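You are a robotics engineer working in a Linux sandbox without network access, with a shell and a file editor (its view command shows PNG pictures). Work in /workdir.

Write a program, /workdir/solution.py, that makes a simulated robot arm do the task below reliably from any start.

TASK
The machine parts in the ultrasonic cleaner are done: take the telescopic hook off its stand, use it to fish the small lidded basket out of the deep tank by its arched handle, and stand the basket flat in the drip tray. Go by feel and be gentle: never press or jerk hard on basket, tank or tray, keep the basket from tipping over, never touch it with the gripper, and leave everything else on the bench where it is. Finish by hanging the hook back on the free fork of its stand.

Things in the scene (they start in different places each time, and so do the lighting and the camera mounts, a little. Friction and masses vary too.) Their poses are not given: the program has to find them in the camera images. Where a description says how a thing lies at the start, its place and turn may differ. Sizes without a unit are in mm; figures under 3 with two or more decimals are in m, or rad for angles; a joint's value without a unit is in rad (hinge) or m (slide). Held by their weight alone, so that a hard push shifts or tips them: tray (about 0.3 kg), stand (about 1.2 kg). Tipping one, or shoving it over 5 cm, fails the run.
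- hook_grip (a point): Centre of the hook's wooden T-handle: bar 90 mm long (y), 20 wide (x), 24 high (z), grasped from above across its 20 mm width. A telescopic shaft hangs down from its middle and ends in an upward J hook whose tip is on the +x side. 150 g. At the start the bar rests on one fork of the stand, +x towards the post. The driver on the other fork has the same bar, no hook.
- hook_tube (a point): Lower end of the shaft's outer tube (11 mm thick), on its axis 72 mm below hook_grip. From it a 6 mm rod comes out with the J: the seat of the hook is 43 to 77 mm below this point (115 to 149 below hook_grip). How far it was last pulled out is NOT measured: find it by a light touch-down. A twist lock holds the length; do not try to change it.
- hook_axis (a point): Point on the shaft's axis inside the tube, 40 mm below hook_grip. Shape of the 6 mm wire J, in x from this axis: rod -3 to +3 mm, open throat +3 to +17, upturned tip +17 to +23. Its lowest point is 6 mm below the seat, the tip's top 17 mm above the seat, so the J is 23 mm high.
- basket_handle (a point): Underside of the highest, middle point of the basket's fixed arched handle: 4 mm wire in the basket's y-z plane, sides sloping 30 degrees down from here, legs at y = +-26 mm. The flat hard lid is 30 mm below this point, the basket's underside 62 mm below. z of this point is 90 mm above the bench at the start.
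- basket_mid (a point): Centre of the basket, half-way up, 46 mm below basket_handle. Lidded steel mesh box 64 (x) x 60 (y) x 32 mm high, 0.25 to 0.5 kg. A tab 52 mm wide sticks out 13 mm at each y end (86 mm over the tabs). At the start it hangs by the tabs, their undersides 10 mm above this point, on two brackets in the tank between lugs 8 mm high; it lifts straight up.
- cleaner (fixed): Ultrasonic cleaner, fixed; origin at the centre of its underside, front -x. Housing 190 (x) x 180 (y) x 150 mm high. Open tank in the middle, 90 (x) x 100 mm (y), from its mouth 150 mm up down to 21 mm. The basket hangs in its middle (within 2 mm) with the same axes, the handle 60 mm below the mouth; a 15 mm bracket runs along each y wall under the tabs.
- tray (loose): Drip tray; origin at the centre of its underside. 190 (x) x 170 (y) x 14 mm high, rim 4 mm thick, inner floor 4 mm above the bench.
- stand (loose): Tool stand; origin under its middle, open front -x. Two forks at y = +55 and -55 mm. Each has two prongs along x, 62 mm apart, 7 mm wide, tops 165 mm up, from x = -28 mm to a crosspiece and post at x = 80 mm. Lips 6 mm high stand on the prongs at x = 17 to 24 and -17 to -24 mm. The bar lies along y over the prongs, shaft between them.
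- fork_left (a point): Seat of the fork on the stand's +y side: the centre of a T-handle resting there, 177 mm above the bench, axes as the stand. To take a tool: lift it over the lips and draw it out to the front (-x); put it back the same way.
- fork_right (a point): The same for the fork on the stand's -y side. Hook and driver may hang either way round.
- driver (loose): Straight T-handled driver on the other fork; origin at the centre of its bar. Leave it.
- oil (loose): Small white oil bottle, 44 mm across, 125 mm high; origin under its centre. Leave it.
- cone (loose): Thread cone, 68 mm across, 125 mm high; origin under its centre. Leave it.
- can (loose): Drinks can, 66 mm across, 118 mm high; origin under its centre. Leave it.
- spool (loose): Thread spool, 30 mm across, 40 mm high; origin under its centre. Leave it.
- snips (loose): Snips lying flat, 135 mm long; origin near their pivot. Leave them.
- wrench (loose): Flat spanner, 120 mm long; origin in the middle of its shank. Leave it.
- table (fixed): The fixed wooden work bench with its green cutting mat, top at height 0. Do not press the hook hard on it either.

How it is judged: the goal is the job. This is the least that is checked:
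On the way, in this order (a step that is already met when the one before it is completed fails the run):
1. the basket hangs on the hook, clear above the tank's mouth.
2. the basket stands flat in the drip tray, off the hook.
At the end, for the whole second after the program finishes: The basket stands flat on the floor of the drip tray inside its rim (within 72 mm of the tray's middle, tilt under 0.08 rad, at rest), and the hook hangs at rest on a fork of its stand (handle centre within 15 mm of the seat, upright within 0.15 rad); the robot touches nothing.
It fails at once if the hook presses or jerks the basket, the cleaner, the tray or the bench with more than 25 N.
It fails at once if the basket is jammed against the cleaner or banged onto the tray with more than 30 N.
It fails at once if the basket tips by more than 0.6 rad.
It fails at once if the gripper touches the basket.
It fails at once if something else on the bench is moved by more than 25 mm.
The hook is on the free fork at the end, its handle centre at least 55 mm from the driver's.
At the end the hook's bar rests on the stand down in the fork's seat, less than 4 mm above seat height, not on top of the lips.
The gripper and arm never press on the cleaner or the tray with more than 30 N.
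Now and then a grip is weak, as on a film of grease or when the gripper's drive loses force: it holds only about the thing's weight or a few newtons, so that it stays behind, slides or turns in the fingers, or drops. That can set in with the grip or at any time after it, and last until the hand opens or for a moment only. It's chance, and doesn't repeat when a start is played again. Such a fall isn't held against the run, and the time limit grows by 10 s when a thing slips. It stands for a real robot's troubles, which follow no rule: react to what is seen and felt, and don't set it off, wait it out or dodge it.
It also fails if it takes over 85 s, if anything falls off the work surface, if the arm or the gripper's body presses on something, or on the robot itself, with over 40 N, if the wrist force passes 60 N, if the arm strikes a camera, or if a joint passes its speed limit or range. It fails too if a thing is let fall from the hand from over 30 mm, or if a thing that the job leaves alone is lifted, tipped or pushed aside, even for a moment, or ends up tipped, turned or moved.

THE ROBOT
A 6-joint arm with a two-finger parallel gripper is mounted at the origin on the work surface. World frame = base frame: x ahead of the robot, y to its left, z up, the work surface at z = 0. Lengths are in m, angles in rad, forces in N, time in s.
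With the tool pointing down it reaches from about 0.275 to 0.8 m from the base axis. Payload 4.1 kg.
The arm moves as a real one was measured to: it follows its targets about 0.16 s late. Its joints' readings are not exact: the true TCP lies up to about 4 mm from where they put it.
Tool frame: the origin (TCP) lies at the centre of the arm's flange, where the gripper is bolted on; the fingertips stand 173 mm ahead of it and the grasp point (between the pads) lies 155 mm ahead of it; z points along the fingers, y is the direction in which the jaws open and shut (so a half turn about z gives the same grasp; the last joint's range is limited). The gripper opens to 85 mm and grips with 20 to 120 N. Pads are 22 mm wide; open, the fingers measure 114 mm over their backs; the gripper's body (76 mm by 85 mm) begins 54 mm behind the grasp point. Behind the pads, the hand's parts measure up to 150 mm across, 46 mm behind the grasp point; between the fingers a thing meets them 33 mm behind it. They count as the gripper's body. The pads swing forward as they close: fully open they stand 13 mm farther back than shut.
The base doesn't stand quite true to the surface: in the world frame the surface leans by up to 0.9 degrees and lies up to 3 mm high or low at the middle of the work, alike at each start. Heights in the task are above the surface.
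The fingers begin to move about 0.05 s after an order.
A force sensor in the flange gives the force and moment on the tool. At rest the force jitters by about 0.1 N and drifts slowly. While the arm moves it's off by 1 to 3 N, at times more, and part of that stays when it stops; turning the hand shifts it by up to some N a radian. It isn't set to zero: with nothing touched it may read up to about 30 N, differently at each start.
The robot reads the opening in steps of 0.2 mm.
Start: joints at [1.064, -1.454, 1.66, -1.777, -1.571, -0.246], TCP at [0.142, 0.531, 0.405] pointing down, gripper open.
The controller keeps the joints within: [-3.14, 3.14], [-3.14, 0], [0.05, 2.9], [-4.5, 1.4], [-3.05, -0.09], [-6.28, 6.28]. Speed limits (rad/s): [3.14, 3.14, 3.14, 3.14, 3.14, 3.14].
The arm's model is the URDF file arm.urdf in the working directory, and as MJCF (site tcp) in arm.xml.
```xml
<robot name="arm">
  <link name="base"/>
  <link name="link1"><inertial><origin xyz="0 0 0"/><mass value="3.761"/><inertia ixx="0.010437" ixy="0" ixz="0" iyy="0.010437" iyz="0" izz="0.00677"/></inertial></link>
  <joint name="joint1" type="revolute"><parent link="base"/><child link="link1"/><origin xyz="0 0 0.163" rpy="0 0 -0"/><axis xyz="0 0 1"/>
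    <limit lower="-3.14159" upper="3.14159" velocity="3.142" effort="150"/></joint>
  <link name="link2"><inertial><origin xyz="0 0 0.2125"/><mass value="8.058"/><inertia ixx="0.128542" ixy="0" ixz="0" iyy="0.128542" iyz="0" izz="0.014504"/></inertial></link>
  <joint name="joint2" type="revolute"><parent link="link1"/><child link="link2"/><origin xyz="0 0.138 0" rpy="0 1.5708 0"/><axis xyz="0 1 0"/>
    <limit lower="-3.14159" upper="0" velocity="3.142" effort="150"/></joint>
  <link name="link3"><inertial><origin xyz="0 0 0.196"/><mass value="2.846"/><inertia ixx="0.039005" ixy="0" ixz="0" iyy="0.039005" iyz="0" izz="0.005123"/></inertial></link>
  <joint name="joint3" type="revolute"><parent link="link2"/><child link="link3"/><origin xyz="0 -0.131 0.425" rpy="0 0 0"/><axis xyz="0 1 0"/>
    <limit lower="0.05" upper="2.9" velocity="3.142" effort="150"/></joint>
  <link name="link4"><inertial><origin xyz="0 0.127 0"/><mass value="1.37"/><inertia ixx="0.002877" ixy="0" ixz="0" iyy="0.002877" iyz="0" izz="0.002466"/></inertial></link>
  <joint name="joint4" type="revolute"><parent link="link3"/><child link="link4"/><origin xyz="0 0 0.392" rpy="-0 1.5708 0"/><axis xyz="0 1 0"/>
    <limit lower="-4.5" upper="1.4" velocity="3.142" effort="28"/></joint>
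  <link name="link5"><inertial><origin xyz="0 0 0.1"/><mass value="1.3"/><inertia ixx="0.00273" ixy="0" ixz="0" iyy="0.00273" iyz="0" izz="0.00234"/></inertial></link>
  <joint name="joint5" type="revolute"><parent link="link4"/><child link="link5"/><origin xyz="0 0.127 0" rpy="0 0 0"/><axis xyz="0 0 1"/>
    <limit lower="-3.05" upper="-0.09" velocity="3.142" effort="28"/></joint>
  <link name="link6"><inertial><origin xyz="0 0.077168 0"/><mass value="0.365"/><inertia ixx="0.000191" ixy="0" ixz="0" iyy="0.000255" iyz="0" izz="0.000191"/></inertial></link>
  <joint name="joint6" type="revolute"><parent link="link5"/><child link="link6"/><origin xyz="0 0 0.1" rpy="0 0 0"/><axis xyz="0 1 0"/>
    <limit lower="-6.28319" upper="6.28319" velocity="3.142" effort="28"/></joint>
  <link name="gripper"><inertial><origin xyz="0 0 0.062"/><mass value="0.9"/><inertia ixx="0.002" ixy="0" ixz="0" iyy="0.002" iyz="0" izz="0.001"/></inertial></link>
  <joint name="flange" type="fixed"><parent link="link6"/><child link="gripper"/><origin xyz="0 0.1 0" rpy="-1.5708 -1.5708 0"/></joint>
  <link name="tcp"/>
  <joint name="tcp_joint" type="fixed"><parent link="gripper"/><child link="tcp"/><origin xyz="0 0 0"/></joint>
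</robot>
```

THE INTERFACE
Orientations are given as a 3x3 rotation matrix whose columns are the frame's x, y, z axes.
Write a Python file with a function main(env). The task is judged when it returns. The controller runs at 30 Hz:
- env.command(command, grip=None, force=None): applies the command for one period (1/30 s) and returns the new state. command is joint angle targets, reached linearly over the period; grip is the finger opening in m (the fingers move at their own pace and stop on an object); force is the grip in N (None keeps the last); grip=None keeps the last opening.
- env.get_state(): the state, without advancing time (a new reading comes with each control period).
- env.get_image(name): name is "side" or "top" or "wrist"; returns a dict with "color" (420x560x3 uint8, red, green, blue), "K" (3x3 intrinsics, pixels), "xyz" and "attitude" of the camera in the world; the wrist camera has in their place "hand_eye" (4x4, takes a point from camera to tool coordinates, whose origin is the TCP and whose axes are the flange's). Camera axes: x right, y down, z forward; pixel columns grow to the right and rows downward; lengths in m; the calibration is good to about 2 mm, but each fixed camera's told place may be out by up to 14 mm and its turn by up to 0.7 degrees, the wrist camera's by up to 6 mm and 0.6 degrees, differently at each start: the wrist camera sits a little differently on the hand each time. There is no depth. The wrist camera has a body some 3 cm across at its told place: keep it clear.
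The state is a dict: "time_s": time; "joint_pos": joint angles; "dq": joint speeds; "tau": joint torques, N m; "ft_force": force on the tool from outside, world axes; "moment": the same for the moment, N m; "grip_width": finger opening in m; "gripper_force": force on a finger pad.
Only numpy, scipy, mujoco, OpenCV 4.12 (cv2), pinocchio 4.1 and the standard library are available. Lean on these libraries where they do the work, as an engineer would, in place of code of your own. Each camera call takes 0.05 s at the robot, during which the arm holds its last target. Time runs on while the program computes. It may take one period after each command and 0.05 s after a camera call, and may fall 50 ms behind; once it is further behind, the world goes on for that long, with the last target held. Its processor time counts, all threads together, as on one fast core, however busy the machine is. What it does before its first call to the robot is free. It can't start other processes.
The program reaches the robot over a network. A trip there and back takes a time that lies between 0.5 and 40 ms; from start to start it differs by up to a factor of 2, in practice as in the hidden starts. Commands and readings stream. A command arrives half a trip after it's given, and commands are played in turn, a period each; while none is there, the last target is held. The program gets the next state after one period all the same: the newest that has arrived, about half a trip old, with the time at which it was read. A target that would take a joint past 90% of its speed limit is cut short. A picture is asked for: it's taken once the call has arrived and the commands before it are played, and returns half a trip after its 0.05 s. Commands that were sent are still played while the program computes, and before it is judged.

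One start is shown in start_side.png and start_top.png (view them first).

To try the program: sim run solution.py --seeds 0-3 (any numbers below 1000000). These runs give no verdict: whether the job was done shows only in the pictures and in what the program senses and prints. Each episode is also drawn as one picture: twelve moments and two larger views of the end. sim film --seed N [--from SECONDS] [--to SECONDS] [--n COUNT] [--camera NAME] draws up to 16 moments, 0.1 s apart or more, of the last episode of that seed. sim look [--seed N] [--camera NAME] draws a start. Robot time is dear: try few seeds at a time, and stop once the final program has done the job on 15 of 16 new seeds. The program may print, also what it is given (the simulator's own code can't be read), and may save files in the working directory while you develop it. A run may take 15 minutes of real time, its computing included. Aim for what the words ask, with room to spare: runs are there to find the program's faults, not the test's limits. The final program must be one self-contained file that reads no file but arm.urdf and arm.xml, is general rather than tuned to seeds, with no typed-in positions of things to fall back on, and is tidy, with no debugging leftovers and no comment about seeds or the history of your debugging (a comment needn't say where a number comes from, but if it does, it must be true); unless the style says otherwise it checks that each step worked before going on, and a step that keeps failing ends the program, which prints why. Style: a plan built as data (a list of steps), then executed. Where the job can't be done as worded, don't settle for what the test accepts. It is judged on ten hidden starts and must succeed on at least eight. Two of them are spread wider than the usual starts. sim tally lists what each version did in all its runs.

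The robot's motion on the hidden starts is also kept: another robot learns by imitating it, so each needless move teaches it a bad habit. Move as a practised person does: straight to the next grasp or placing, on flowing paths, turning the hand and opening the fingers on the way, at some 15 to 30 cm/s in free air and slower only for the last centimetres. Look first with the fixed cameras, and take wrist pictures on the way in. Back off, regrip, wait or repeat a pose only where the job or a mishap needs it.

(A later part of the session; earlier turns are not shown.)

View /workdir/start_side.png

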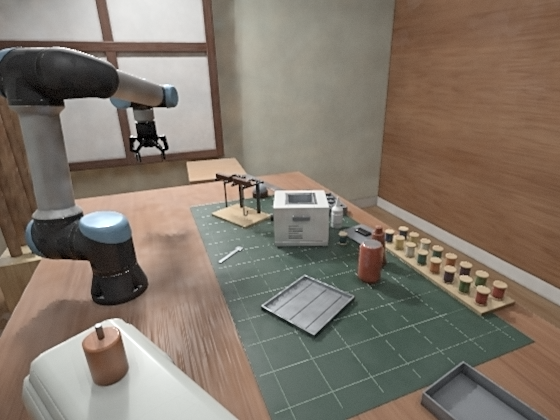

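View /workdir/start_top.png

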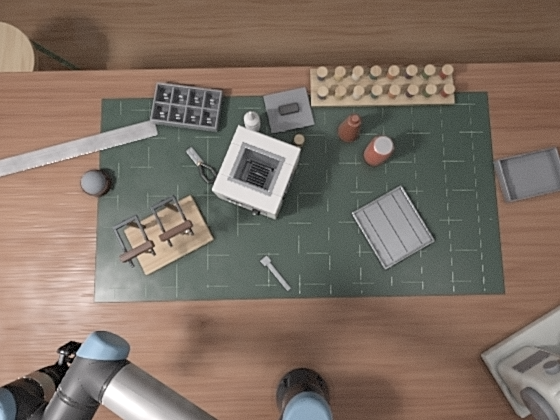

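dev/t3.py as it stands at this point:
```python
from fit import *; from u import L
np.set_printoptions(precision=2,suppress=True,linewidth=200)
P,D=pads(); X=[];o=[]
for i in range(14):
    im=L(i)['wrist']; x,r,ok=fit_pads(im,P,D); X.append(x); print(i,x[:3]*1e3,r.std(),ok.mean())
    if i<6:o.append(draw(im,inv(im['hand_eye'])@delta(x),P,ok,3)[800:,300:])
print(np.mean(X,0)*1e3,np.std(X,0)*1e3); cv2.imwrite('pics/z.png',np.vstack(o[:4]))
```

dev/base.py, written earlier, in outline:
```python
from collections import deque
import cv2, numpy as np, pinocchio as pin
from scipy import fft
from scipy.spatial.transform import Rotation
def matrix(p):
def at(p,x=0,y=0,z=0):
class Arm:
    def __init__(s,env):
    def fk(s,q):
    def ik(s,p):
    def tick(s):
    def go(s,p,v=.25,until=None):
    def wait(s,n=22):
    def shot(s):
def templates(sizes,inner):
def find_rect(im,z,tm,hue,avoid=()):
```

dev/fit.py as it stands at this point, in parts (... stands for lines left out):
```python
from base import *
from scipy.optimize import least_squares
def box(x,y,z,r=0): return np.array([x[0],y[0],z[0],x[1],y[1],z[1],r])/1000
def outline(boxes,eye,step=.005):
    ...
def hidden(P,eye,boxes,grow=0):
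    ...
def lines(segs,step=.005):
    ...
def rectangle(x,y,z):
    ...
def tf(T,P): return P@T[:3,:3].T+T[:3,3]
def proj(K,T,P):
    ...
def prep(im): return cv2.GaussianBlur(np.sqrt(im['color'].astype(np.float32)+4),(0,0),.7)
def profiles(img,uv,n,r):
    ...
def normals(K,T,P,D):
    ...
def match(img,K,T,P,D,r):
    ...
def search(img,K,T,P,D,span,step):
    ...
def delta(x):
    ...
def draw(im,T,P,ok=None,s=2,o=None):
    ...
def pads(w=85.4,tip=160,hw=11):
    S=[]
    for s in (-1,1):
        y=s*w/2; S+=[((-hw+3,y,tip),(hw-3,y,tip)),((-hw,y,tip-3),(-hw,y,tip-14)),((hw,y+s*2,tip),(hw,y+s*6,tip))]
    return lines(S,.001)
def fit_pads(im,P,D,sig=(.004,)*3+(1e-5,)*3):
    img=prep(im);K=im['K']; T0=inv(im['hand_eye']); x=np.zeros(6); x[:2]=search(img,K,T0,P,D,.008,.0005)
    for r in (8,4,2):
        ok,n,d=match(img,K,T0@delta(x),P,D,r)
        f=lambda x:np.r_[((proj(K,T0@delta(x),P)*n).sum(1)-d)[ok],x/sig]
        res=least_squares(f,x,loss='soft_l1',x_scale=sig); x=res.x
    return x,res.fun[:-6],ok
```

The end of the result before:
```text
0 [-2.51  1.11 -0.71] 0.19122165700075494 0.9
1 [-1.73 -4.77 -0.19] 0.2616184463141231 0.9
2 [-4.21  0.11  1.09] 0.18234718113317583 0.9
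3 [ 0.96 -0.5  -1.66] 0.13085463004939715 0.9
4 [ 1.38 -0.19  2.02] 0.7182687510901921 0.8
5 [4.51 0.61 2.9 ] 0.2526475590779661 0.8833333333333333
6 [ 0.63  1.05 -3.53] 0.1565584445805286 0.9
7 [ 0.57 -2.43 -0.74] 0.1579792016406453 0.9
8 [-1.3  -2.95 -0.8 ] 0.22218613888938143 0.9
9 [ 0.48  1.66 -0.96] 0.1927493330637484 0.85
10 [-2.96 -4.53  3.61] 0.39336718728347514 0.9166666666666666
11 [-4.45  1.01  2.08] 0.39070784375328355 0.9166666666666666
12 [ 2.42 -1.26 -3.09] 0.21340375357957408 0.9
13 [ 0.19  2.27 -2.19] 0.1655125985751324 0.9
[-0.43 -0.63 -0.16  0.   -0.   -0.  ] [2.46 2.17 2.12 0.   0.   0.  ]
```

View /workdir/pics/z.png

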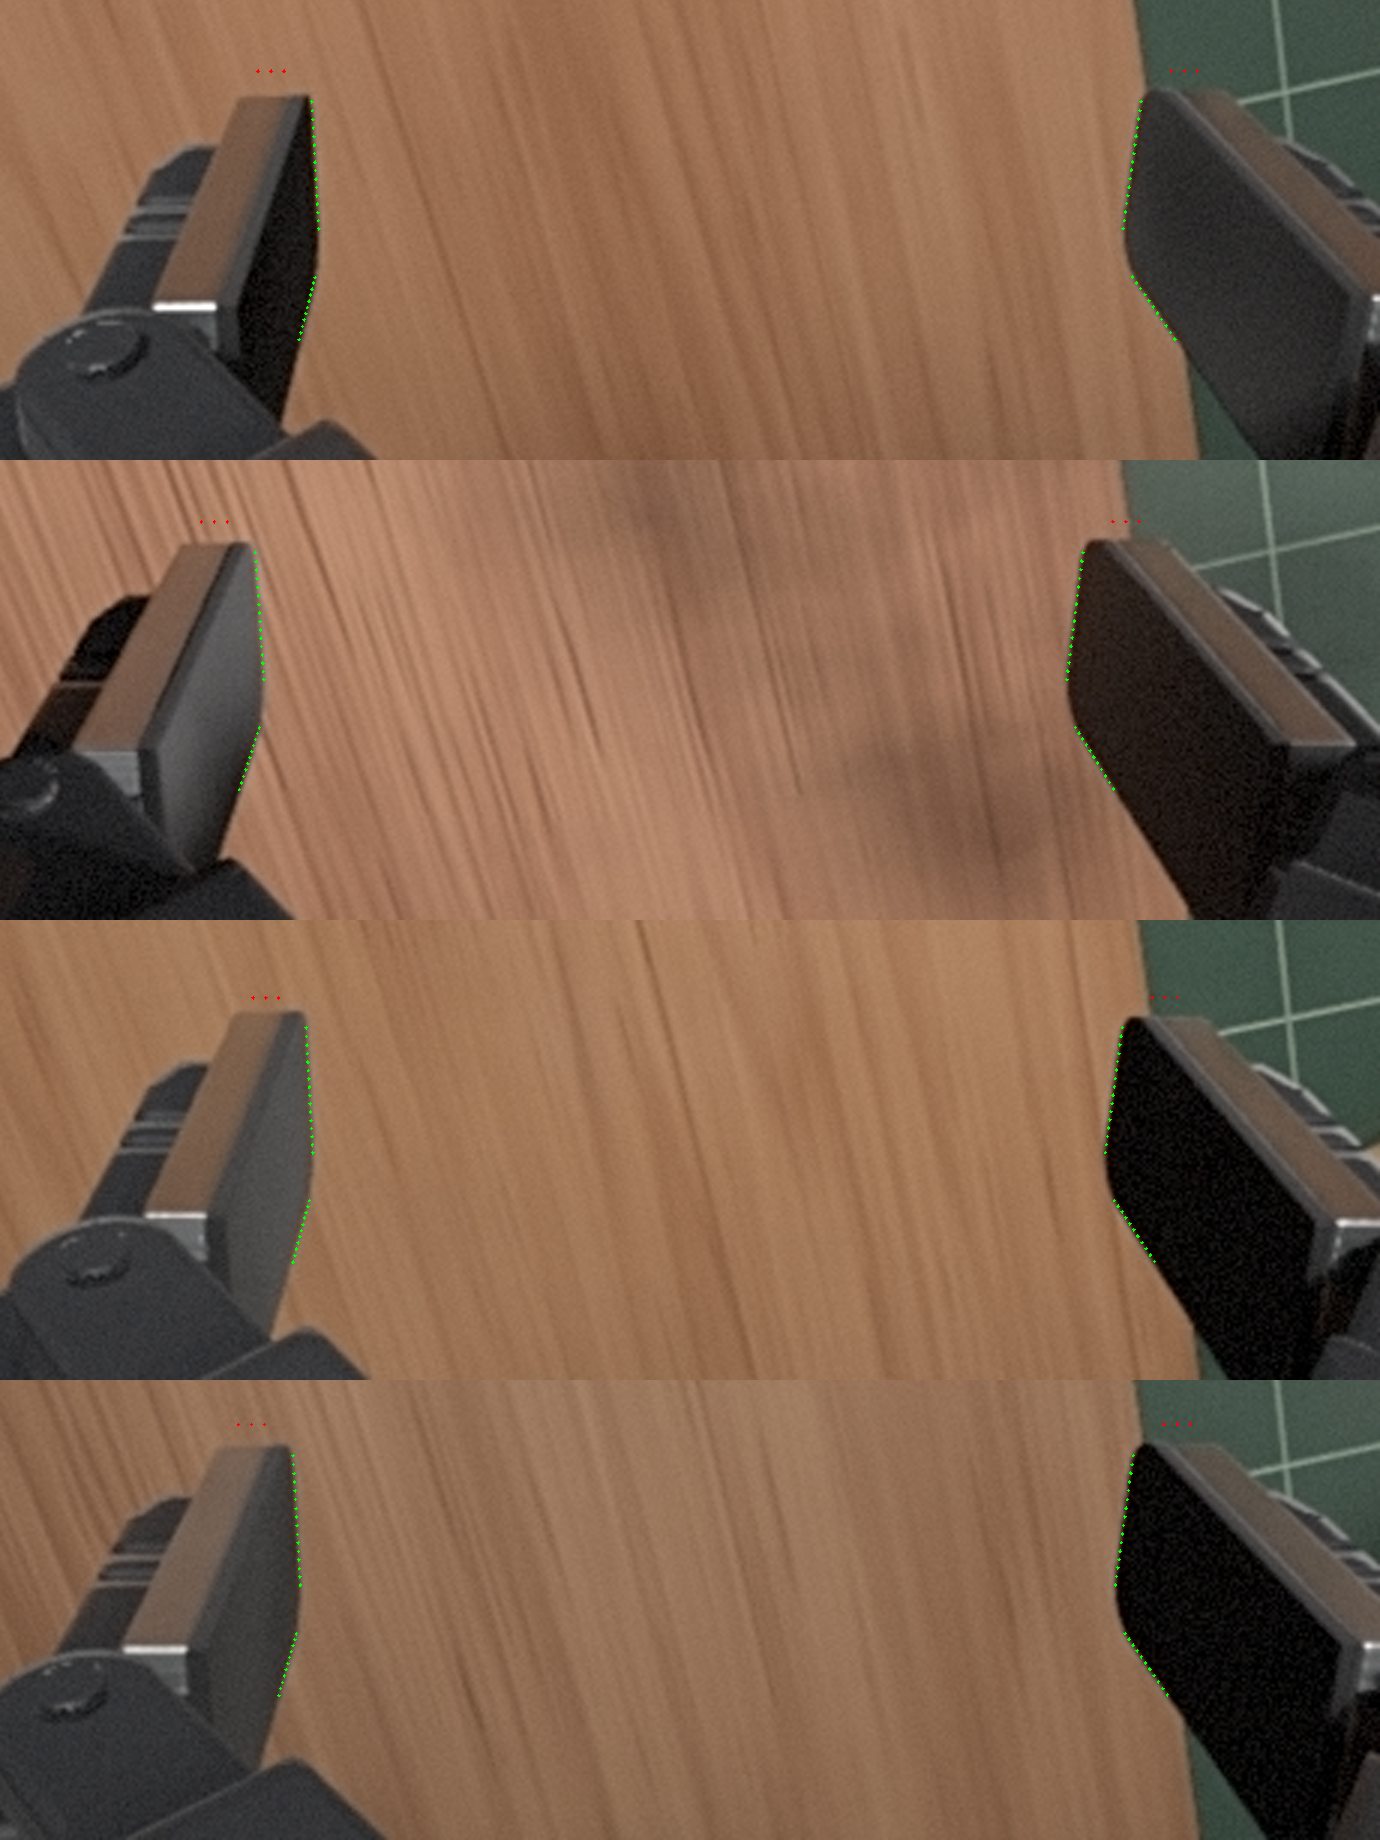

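```bash
cd /workdir; sed -i 's/hw=11/hw=9.8/' dev/fit.py; python dev/t3.py | tail -16; cat > dev/t4.py <<'E'
from fit import *; import pickle,glob
np.set_printoptions(precision=2,suppress=True,linewidth=200)
def stand(v):
    b0,b1,by,bz,pz,c0,c1,cz=v
    B=[box((b0,b1),(-by,by),(0,bz),1)]
    for f in (-55,55):
        B+=[box((-28,c0),(f+s-3.5,f+s+3.5),(pz,165)) for s in (-31,31)]+[box((c0,c1),(f-34.5,f+34.5),(cz,165))]
    return B
OCC=[box((-14,14),(f-47,f+47),(165,189)) for f in (-55,55)]+[box((76,94),(f-9,f+9),(0,160)) for f in (-55,55)]+[box((a,a+7),(f+s-4,f+s+4),(165,171)) for f in (-55,55) for s in (-31,31) for a in (-24,17)]
FING=[box((-14,14),(38,80),(90,163)),box((-14,14),(-80,-38),(90,163)),box((-22,22),(25,90),(60,125)),box((-22,22),(-90,-25),(60,125))]
for k,f in enumerate(sorted(glob.glob('data/r1_*'))):
    d=pickle.load(open(f,'rb')); x,_,_=fit_pads(d['ims'][0],*pads()); he=inv(delta(x))@d['ims'][0]['hand_eye']
    v=np.array([-55,95,110,12,157,80,89,155.]); S=matrix(at(d['s'],-.02)); ims=d['ims'][1:6]; K=ims[0]['K']
    def vis(im,S,he,v):
        T=inv(im['tcp']@he)@S; eye=inv(T)[:3,3]; P,D=outline(stand(v),eye)
        uv=proj(K,T,P)
        m=~hidden(P,eye,stand(v),-.0003)&~hidden(P,eye,OCC,.001)&~hidden(tf(he@T,P),he[:3,3],FING)&(uv>3).all(1)&(uv<[556,416]).all(1)
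        return T,eye,P,D,m
    T,eye,P,D,m=vis(ims[2],S,he,v); g=search(prep(ims[2]),K,T,P[m],D[m],.03,.001); print(g*1e3); S=S@delta([*g,0,0,0,0])
    for r in (10,6,4,3,2,2):
        obs=[]
        for im in ims:
            T,eye,P,D,m=vis(im,S,he,v); ok,n,dd=match(prep(im),K,T,P,D,r); ok&=m
            Jv=[]
            for j in range(len(v)):
                P2=outline(stand(v+np.eye(len(v))[j]*1e-4*(-1 if j in(1,2,3,5,) else 1)*(1 if j!=6 else -1)),eye)[0]
                Jv.append((P2-P)/(1e-4*(-1 if j in(1,2,3,5,6) else 1)) if len(P2)==len(P) else 0*P)
            obs.append((im,P[ok],n[ok],dd[ok],np.array(Jv)[:,ok]))
        def F(x):
            return np.concatenate([(proj(K,inv(im['tcp']@he@delta(x[6:12]))@S@delta(x[:6]),P+np.tensordot(x[12:],Jv,1))*n).sum(1)-dd for im,P,n,dd,Jv in obs]+[x[6:9]/.00005,x[9:12]/.005,x[12:]/5])
        res=least_squares(F,np.zeros(12+len(v)),loss='cauchy',x_scale='jac'); x=res.x; S=S@delta(x[:6]); he=he@delta(x[6:12]); v=v+x[12:]
    print(v,np.median(abs(res.fun)),S[:3,3]*1e3,np.degrees(S[:3,2]),np.degrees(cv2.Rodrigues((inv(ims[0]['hand_eye'])@he)[:3,:3])[0].ravel()))
    o=[]
    for im in ims[:3]+ims[4:]:
        T,eye,P,D,m=vis(im,S,he,v); ok,n,dd=match(prep(im),K,T,P,D,2); o.append(draw(im,T,P[m],ok[m]))
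    cv2.imwrite(f'pics/a{k}.png',np.vstack([np.hstack(o[:2]),np.hstack(o[2:])]))
E
python dev/t4.py
```

View /workdir/pics/a0.png

```text
0 [-3.86  1.13 -0.79] 0.21057027194060174 0.9814814814814815
1 [-2.92 -4.75 -0.13] 0.20759074890007817 0.9814814814814815
2 [-5.25  0.11  1.27] 0.3004486051054877 0.9814814814814815
3 [-0.27 -0.5  -1.65] 0.09586619193863356 0.9629629629629629
4 [0. 0. 0.] 0.9520201211601136 0.7962962962962963
5 [3.42 0.62 3.06] 0.4243561619263513 0.9814814814814815
6 [-0.61  1.06 -3.52] 0.1860660007201861 0.9629629629629629
7 [-0.6  -2.42 -0.7 ] 0.3304972275409295 1.0
8 [-2.27 -2.96 -0.62] 0.373346230873749 1.0
9 [-0.67  1.66 -0.9 ] 0.336616001817962 0.9444444444444444
10 [-4.1  -4.52  3.66] 0.17351449658799298 1.0
11 [-5.53  1.    2.19] 0.3530635554853286 1.0
12 [ 1.38 -1.25 -2.94] 0.40428517652834384 1.0
13 [-0.87  2.27 -2.04] 0.34127951859579236 0.9814814814814815
[-1.58 -0.61 -0.22 -0.   -0.    0.  ] [2.45 2.17 2.05 0.   0.   0.  ]
[  0. -22.]
[-56.07  93.78 109.54  14.32 158.71  80.47  88.64 155.  ] 0.19287058409236124 [436.39 374.56   1.96] [-1.02  0.46 57.28] [-0.49  0.2  -0.51]
[-9.  1.]
[-59.49  90.89 110.18  13.13 159.19  79.89  90.21 155.  ] 0.22947495817413177 [417.46 220.42   2.55] [-0.49  0.88 57.29] [-0.84 -0.75 -1.09]
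```

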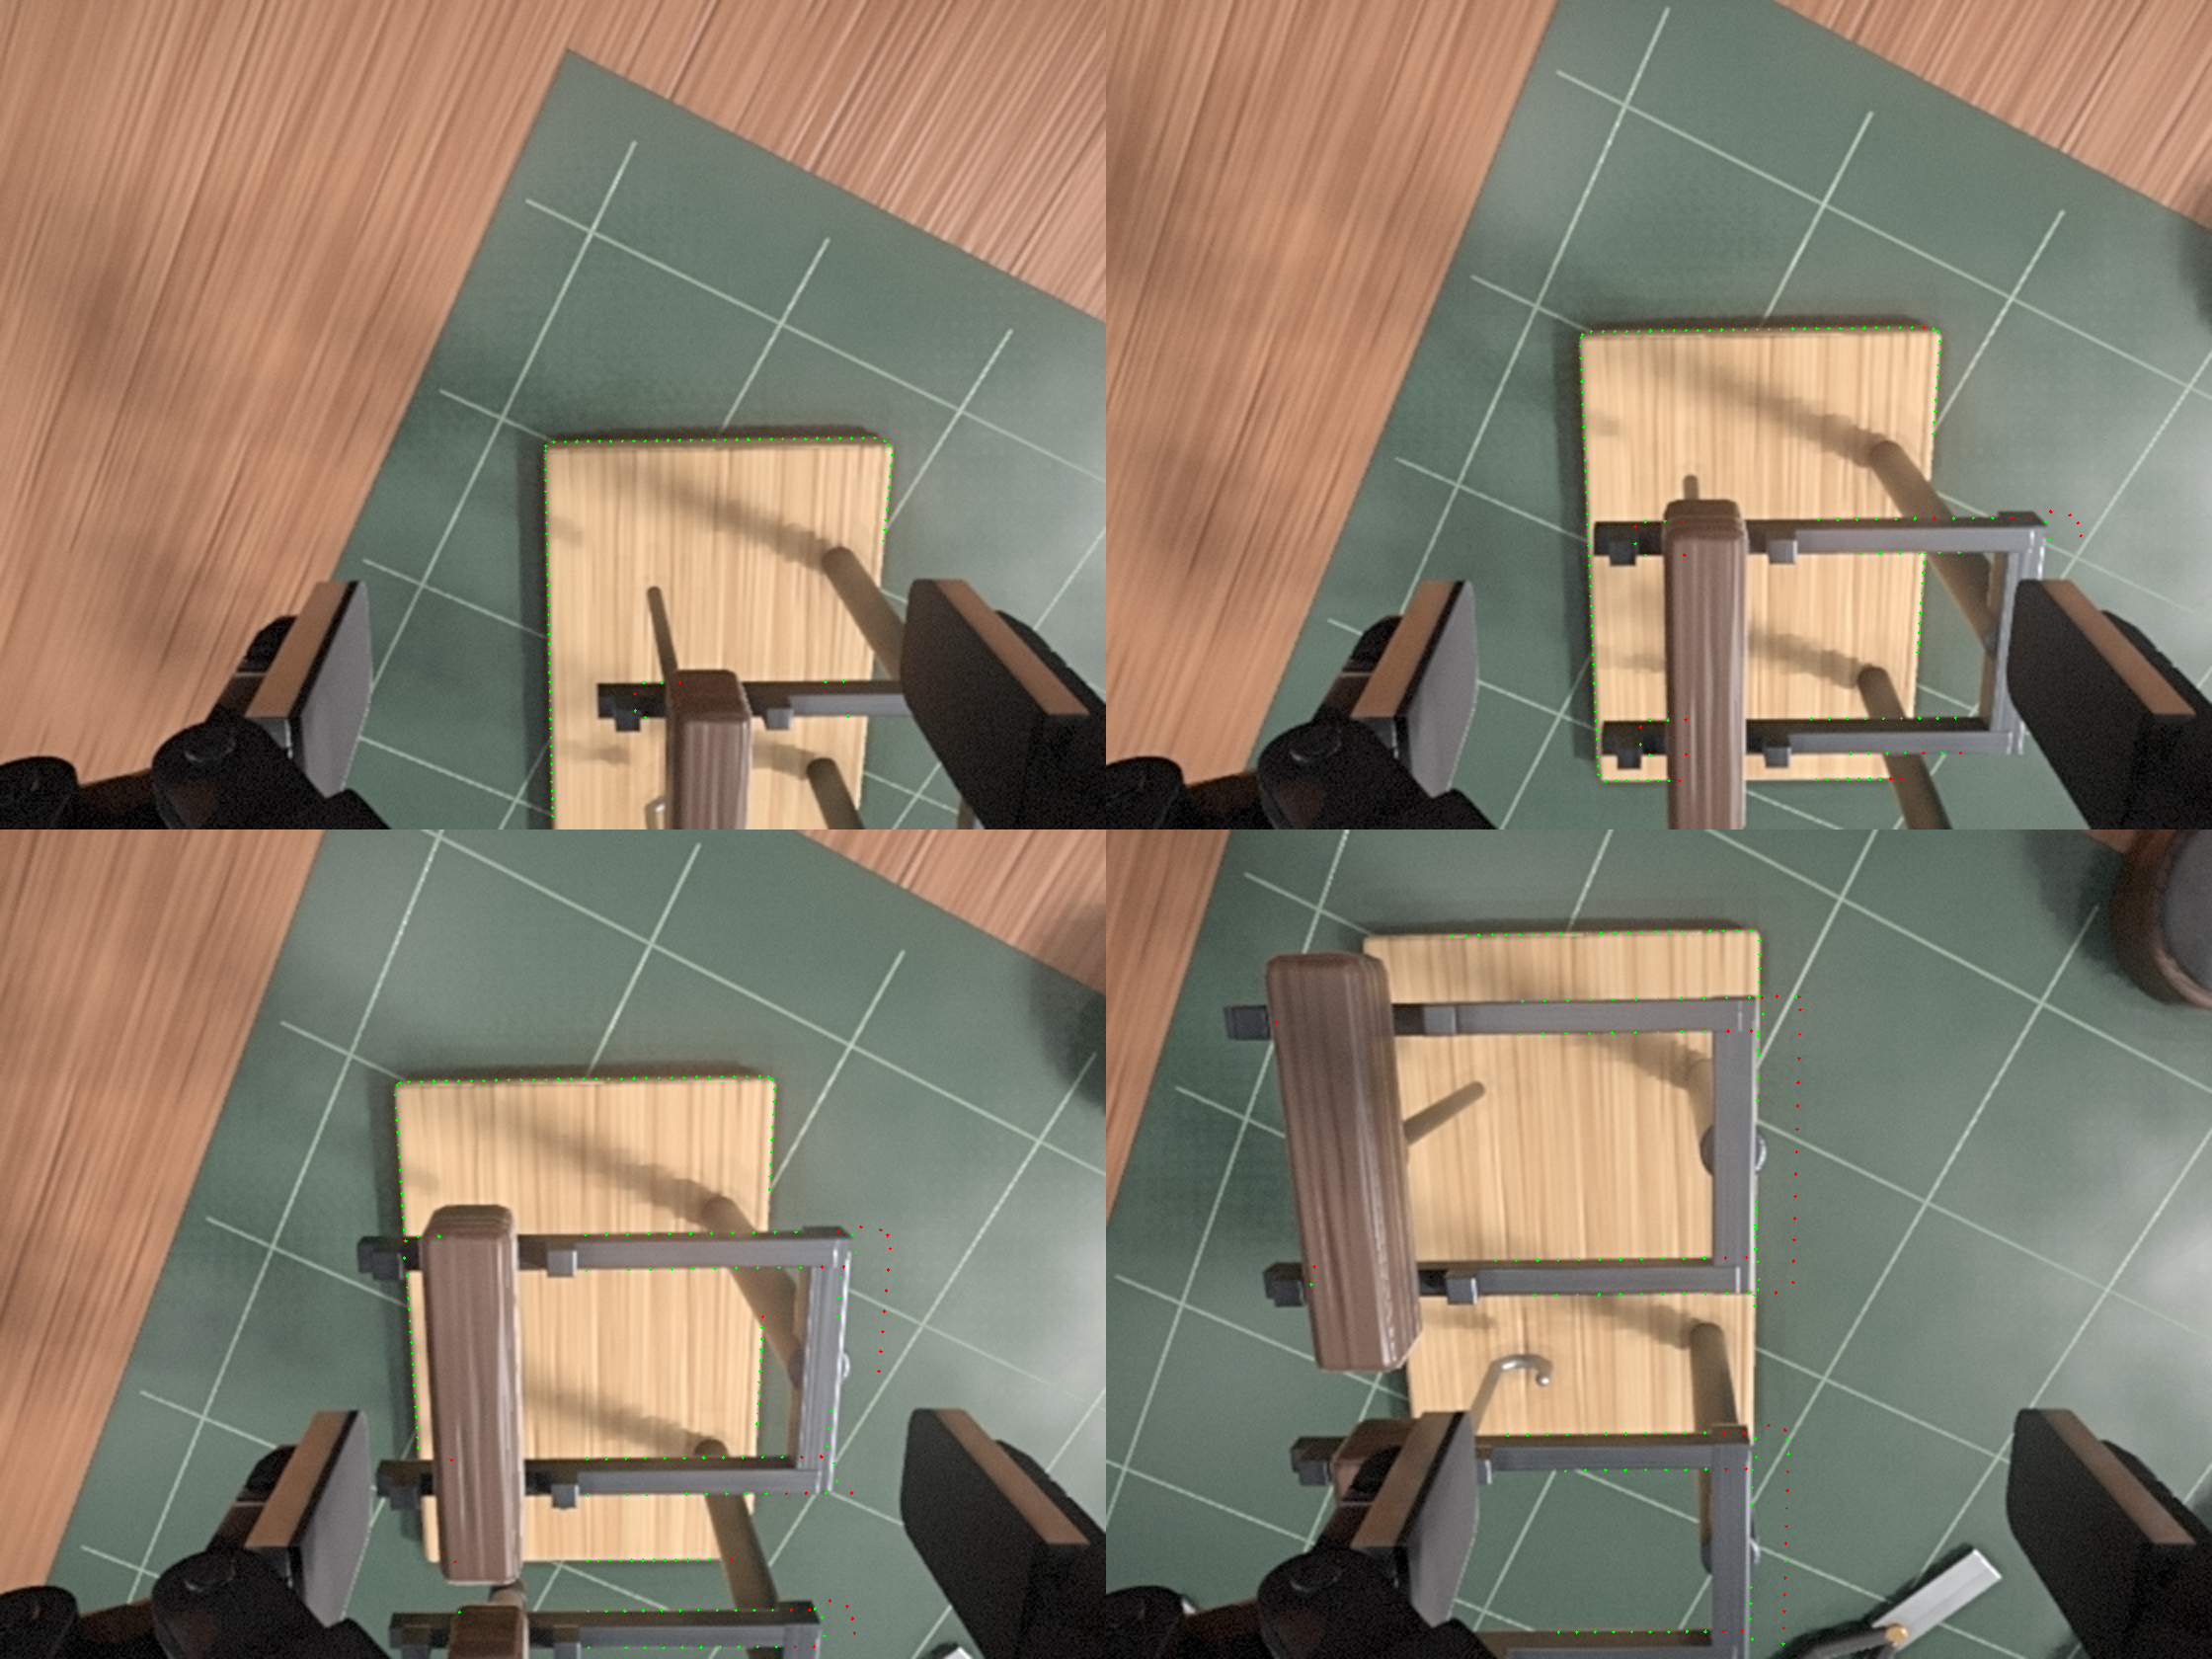

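```bash
cd /workdir; sed -i 's/hw=9.8/hw=11/; s/((hw,y+s\*2,tip),(hw,y+s\*6,tip))/((8.6,y+s*2,tip),(8.6,y+s*6,tip))/; s/x\[:2\]=search(img,K,T0,P,D,.008,.0005)/x[:2]=np.round(search(img,K,T0,P,D,.008,.0005),6)/' dev/fit.py; python dev/t3.py | tail -16; sed -i 's/\[-55,95,110,12,157,80,89,155.\]/[-47,103,110,13,159,80,89,155.]/; s/at(d\[.s.\],-.02)/at(d["s"],-.028)/' dev/t4.py; python dev/t4.py
```

View /workdir/pics/a1.png

```text
0 [-2.66  1.12 -0.8 ] 0.21312490376479376 0.9833333333333333
1 [-1.71 -4.77 -0.17] 0.27479485950145305 0.9833333333333333
2 [-4.04  0.12  1.22] 0.3221375400848892 0.9833333333333333
3 [ 0.93 -0.5  -1.67] 0.11487172464989431 0.9666666666666667
4 [ 1.52 -0.19  2.01] 0.430673839079545 0.7666666666666667
5 [4.65 0.62 3.02] 0.4913636421571421 1.0
6 [ 0.59  1.05 -3.55] 0.19806107779151627 0.9666666666666667
7 [ 0.6  -2.43 -0.72] 0.32909068954694937 1.0
8 [-1.07 -2.94 -0.65] 0.3863317359170651 1.0
9 [ 0.53  1.66 -0.93] 0.33297310819415565 0.9166666666666666
10 [-2.89 -4.53  3.65] 0.18157361817602297 1.0
11 [-4.33  1.01  2.16] 0.34601790256683246 1.0
12 [ 2.58 -1.25 -2.95] 0.45991547613178746 1.0
13 [ 0.34  2.27 -2.11] 0.36760224264256053 0.9833333333333333
[-0.35 -0.63 -0.11 -0.    0.    0.  ] [2.47 2.17 2.13 0.   0.   0.  ]
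[  0. -23.]
[-44.26 106.14 109.8   13.45 158.69  80.66  90.45 155.  ] 0.19244938725421434 [425.85 369.12   1.57] [-0.71  0.51 57.29] [-0.31  0.25 -0.4 ]
[-10.   0.]
[-49.04 101.84 110.52  11.48 158.87  77.04  86.62 155.  ] 0.19769108166265426 [407.24 215.54   2.9 ] [-0.36  1.   57.29] [-0.77 -0.84 -1.  ]
```

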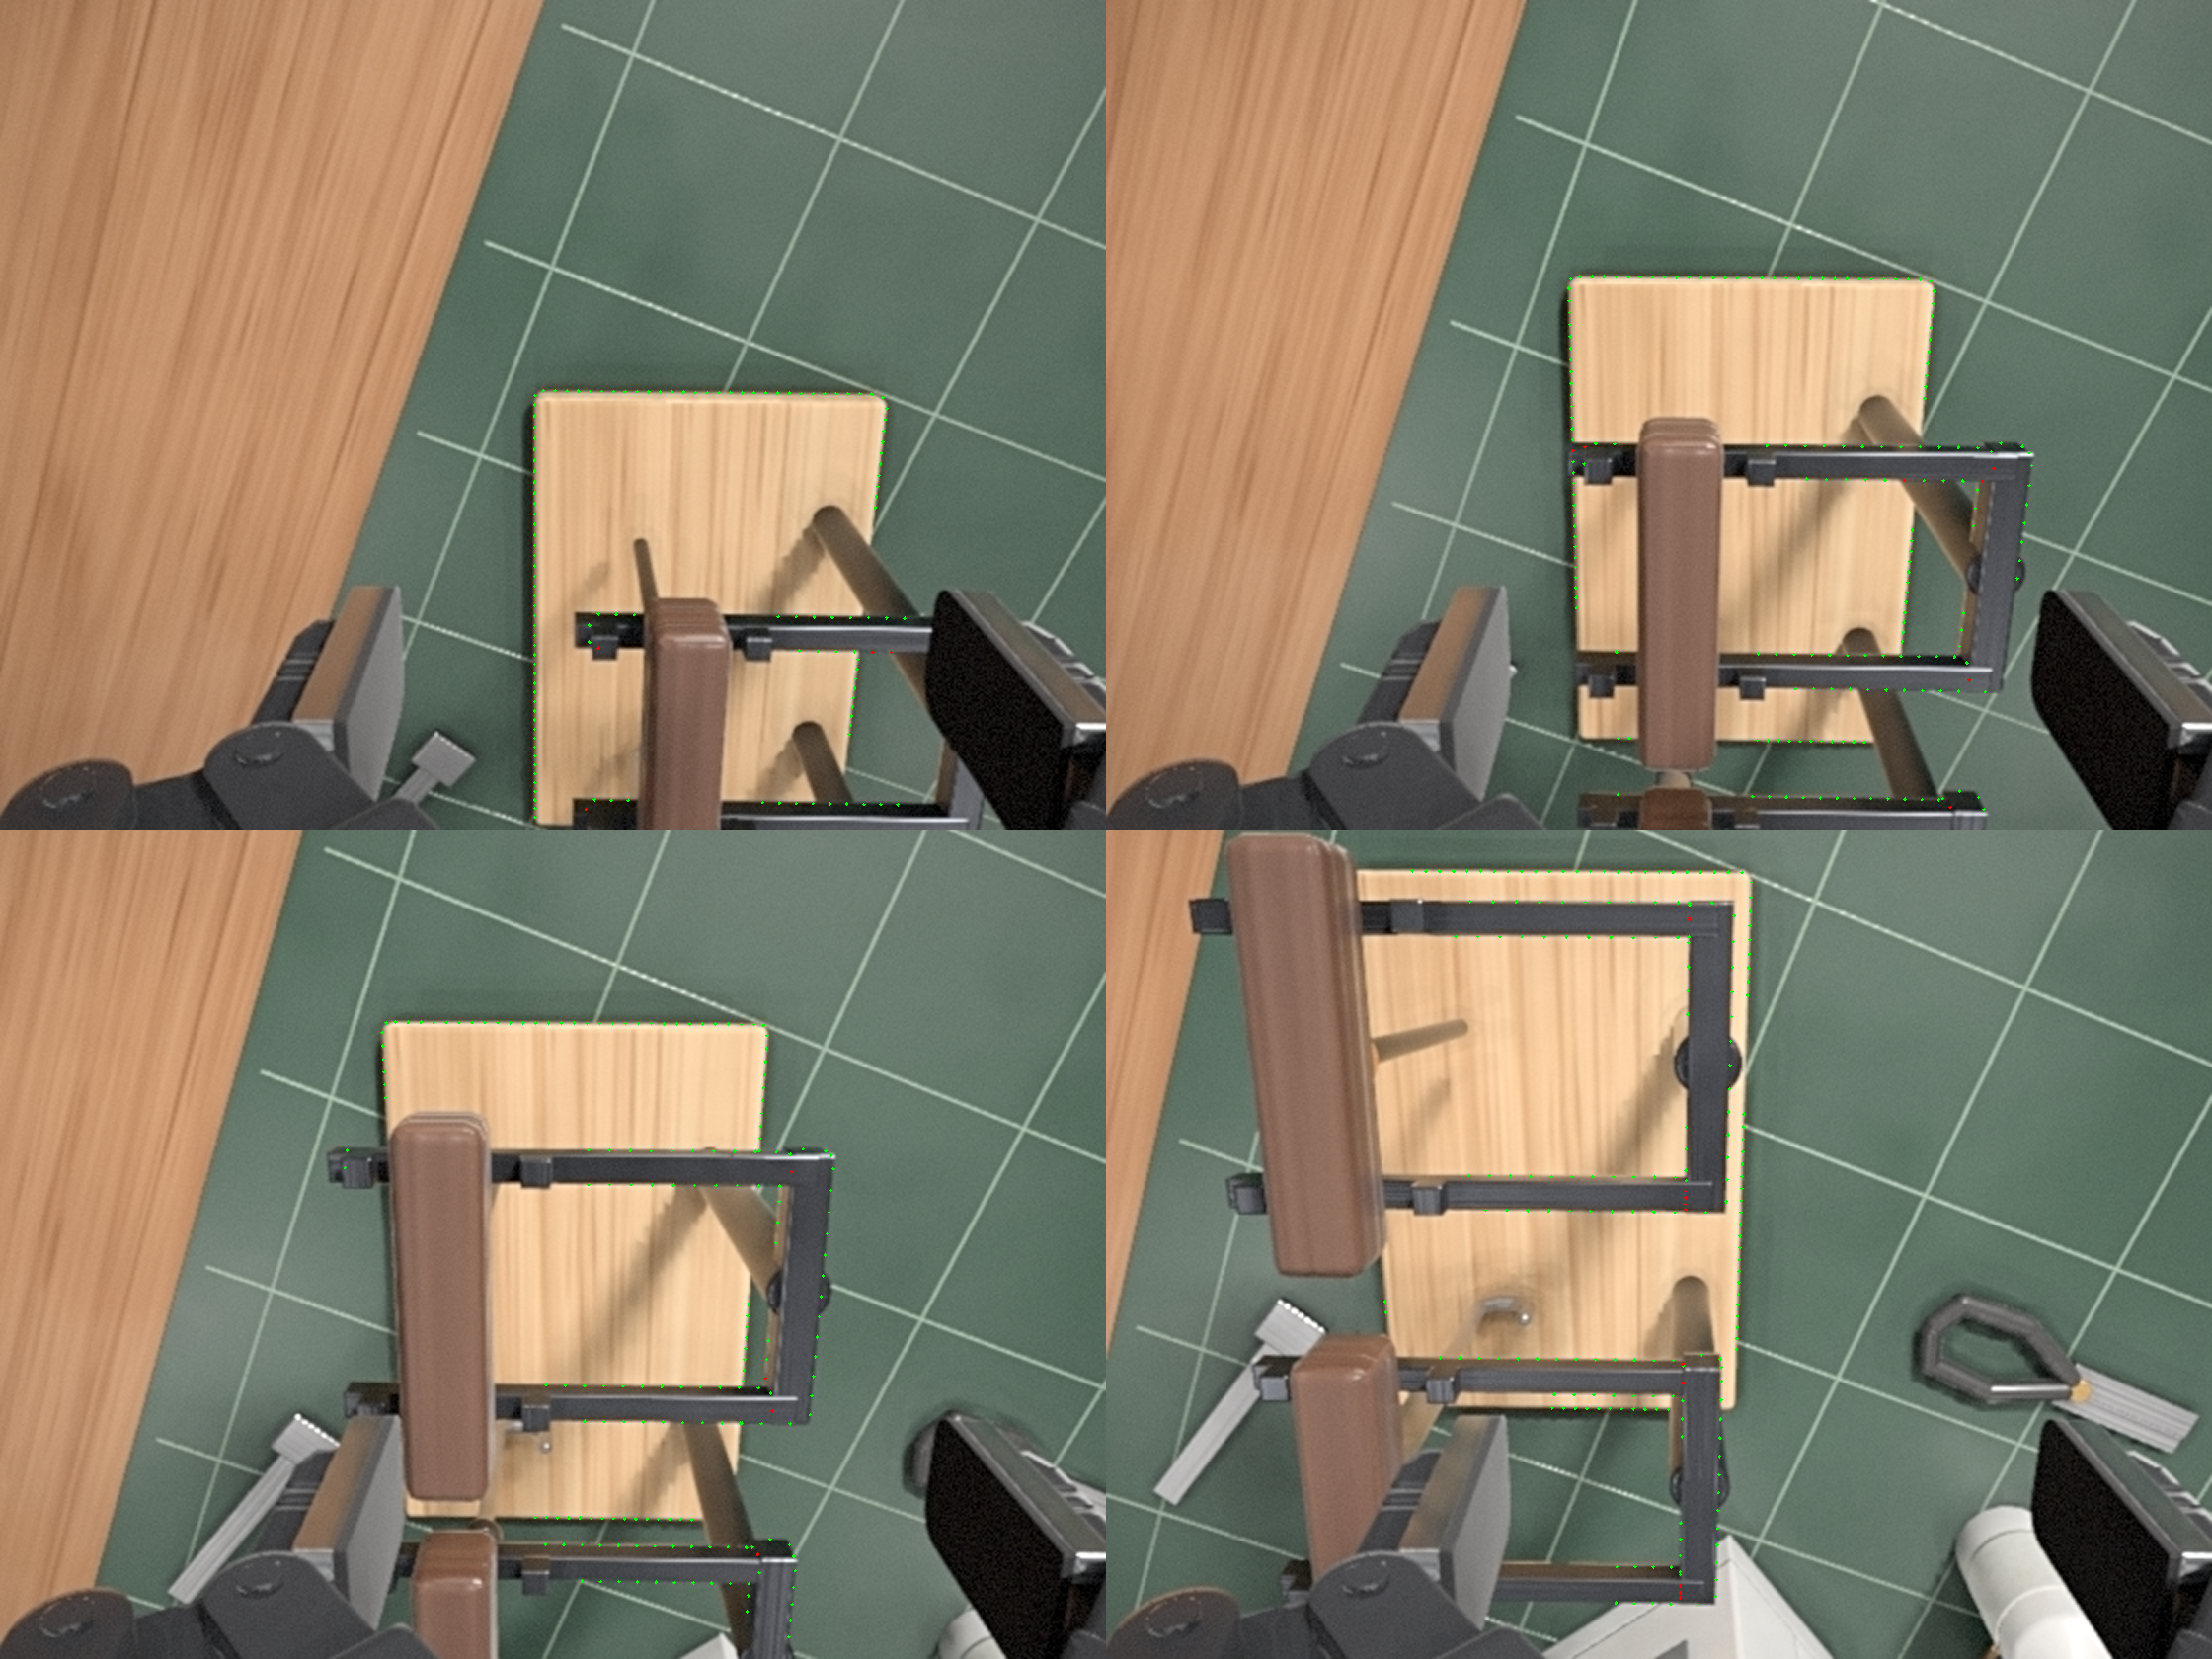

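```bash
cd /workdir; cat > dev/r2.py <<'E'
import sys,pickle; sys.path.insert(0,'dev')
from base import *
def main(env):
    top=env.get_image('top'); A=Arm(env); ims=[A.shot()]
    c,s,t=[x[0] for x in coarse(top)]; s=at(s,-.03)
    A.go(at(s,-.07,.085,.28)); A.wait(5); ims.append(A.shot()); A.wait(6); ims.append(A.shot()); A.wait(16); ims.append(A.shot())
    pickle.dump(dict(ims=ims,top=top,c=c,s=s,t=t,log=A.log),open(f'data/r2_{int(top["xyz"][0]*1e7)}.pkl','wb'))
E
sim run dev/r2.py --seeds 3-10 | grep ran; python - <<'E'
import pickle,cv2,glob,numpy as np
D=[pickle.load(open(f,'rb')) for f in sorted(glob.glob('data/r2_*'))]
ims=[d['ims'][3]['color'][:,:,::-1] for d in D]+[D[0]['ims'][1]['color'][:,:,::-1]]
ims=[cv2.resize(i[60:,200:],None,fx=1.7,fy=1.7,interpolation=cv2.INTER_CUBIC) for i in ims]
cv2.imwrite(f'pics/a0.png',np.vstack([np.hstack(ims[i*3:i*3+3]) for i in range(3)]))
for d in D:
    print([(round(i['a']['time_s'],3),round(i['b']['time_s']-i['a']['time_s'],3)) for i in d['ims']], np.round(np.diff([l[1]['time_s'] for l in d['log']])[-24:-12],3))
E
```

View /workdir/pics/a0.png

```text
seed 3: ran (4.09 s, 0.72 s of it while the program computed)
seed 4: ran (4.32 s, 0.78 s of it while the program computed)
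seed 5: ran (4.16 s, 0.55 s of it while the program computed)
seed 6: ran (4.21 s, 0.66 s of it while the program computed)
seed 7: ran (4.97 s, 0.99 s of it while the program computed)
seed 8: ran (4.72 s, 0.72 s of it while the program computed)
seed 9: ran (4.48 s, 0.54 s of it while the program computed)
seed 10: ran (3.99 s, 0.52 s of it while the program computed)
[(0.067, 0.067), (2.692, 0.075), (2.967, 0.083), (3.583, 0.075)] [0.033 0.033 0.108 0.033 0.033 0.033 0.033 0.033 0.117 0.033 0.033 0.033]
[(0.067, 0.067), (2.042, 0.075), (2.317, 0.083), (2.933, 0.075)] [0.033 0.033 0.108 0.033 0.033 0.033 0.033 0.033 0.117 0.033 0.033 0.033]
[(0.067, 0.075), (1.892, 0.075), (2.167, 0.075), (2.775, 0.075)] [0.033 0.033 0.108 0.033 0.033 0.033 0.033 0.033 0.108 0.033 0.033 0.033]
[(0.067, 0.067), (2.208, 0.075), (2.483, 0.075), (3.092, 0.075)] [0.033 0.033 0.108 0.033 0.033 0.033 0.033 0.033 0.108 0.033 0.033 0.033]
[(0.058, 0.075), (1.85, 0.067), (2.117, 0.067), (2.717, 0.067)] [0.033 0.033 0.1   0.033 0.033 0.033 0.033 0.033 0.1   0.033 0.033 0.033]
[(0.058, 0.067), (2.483, 0.058), (2.742, 0.067), (3.342, 0.067)] [0.033 0.033 0.092 0.033 0.033 0.033 0.033 0.033 0.1   0.033 0.033 0.033]
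[(0.067, 0.075), (1.933, 0.083), (2.217, 0.075), (2.825, 0.075)] [0.033 0.033 0.117 0.033 0.033 0.033 0.033 0.033 0.108 0.033 0.033 0.033]
[(0.067, 0.067), (1.717, 0.083), (2.0, 0.075), (2.608, 0.075)] [0.033 0.033 0.117 0.033 0.033 0.033 0.033 0.033 0.108 0.033 0.033 0.033]
```

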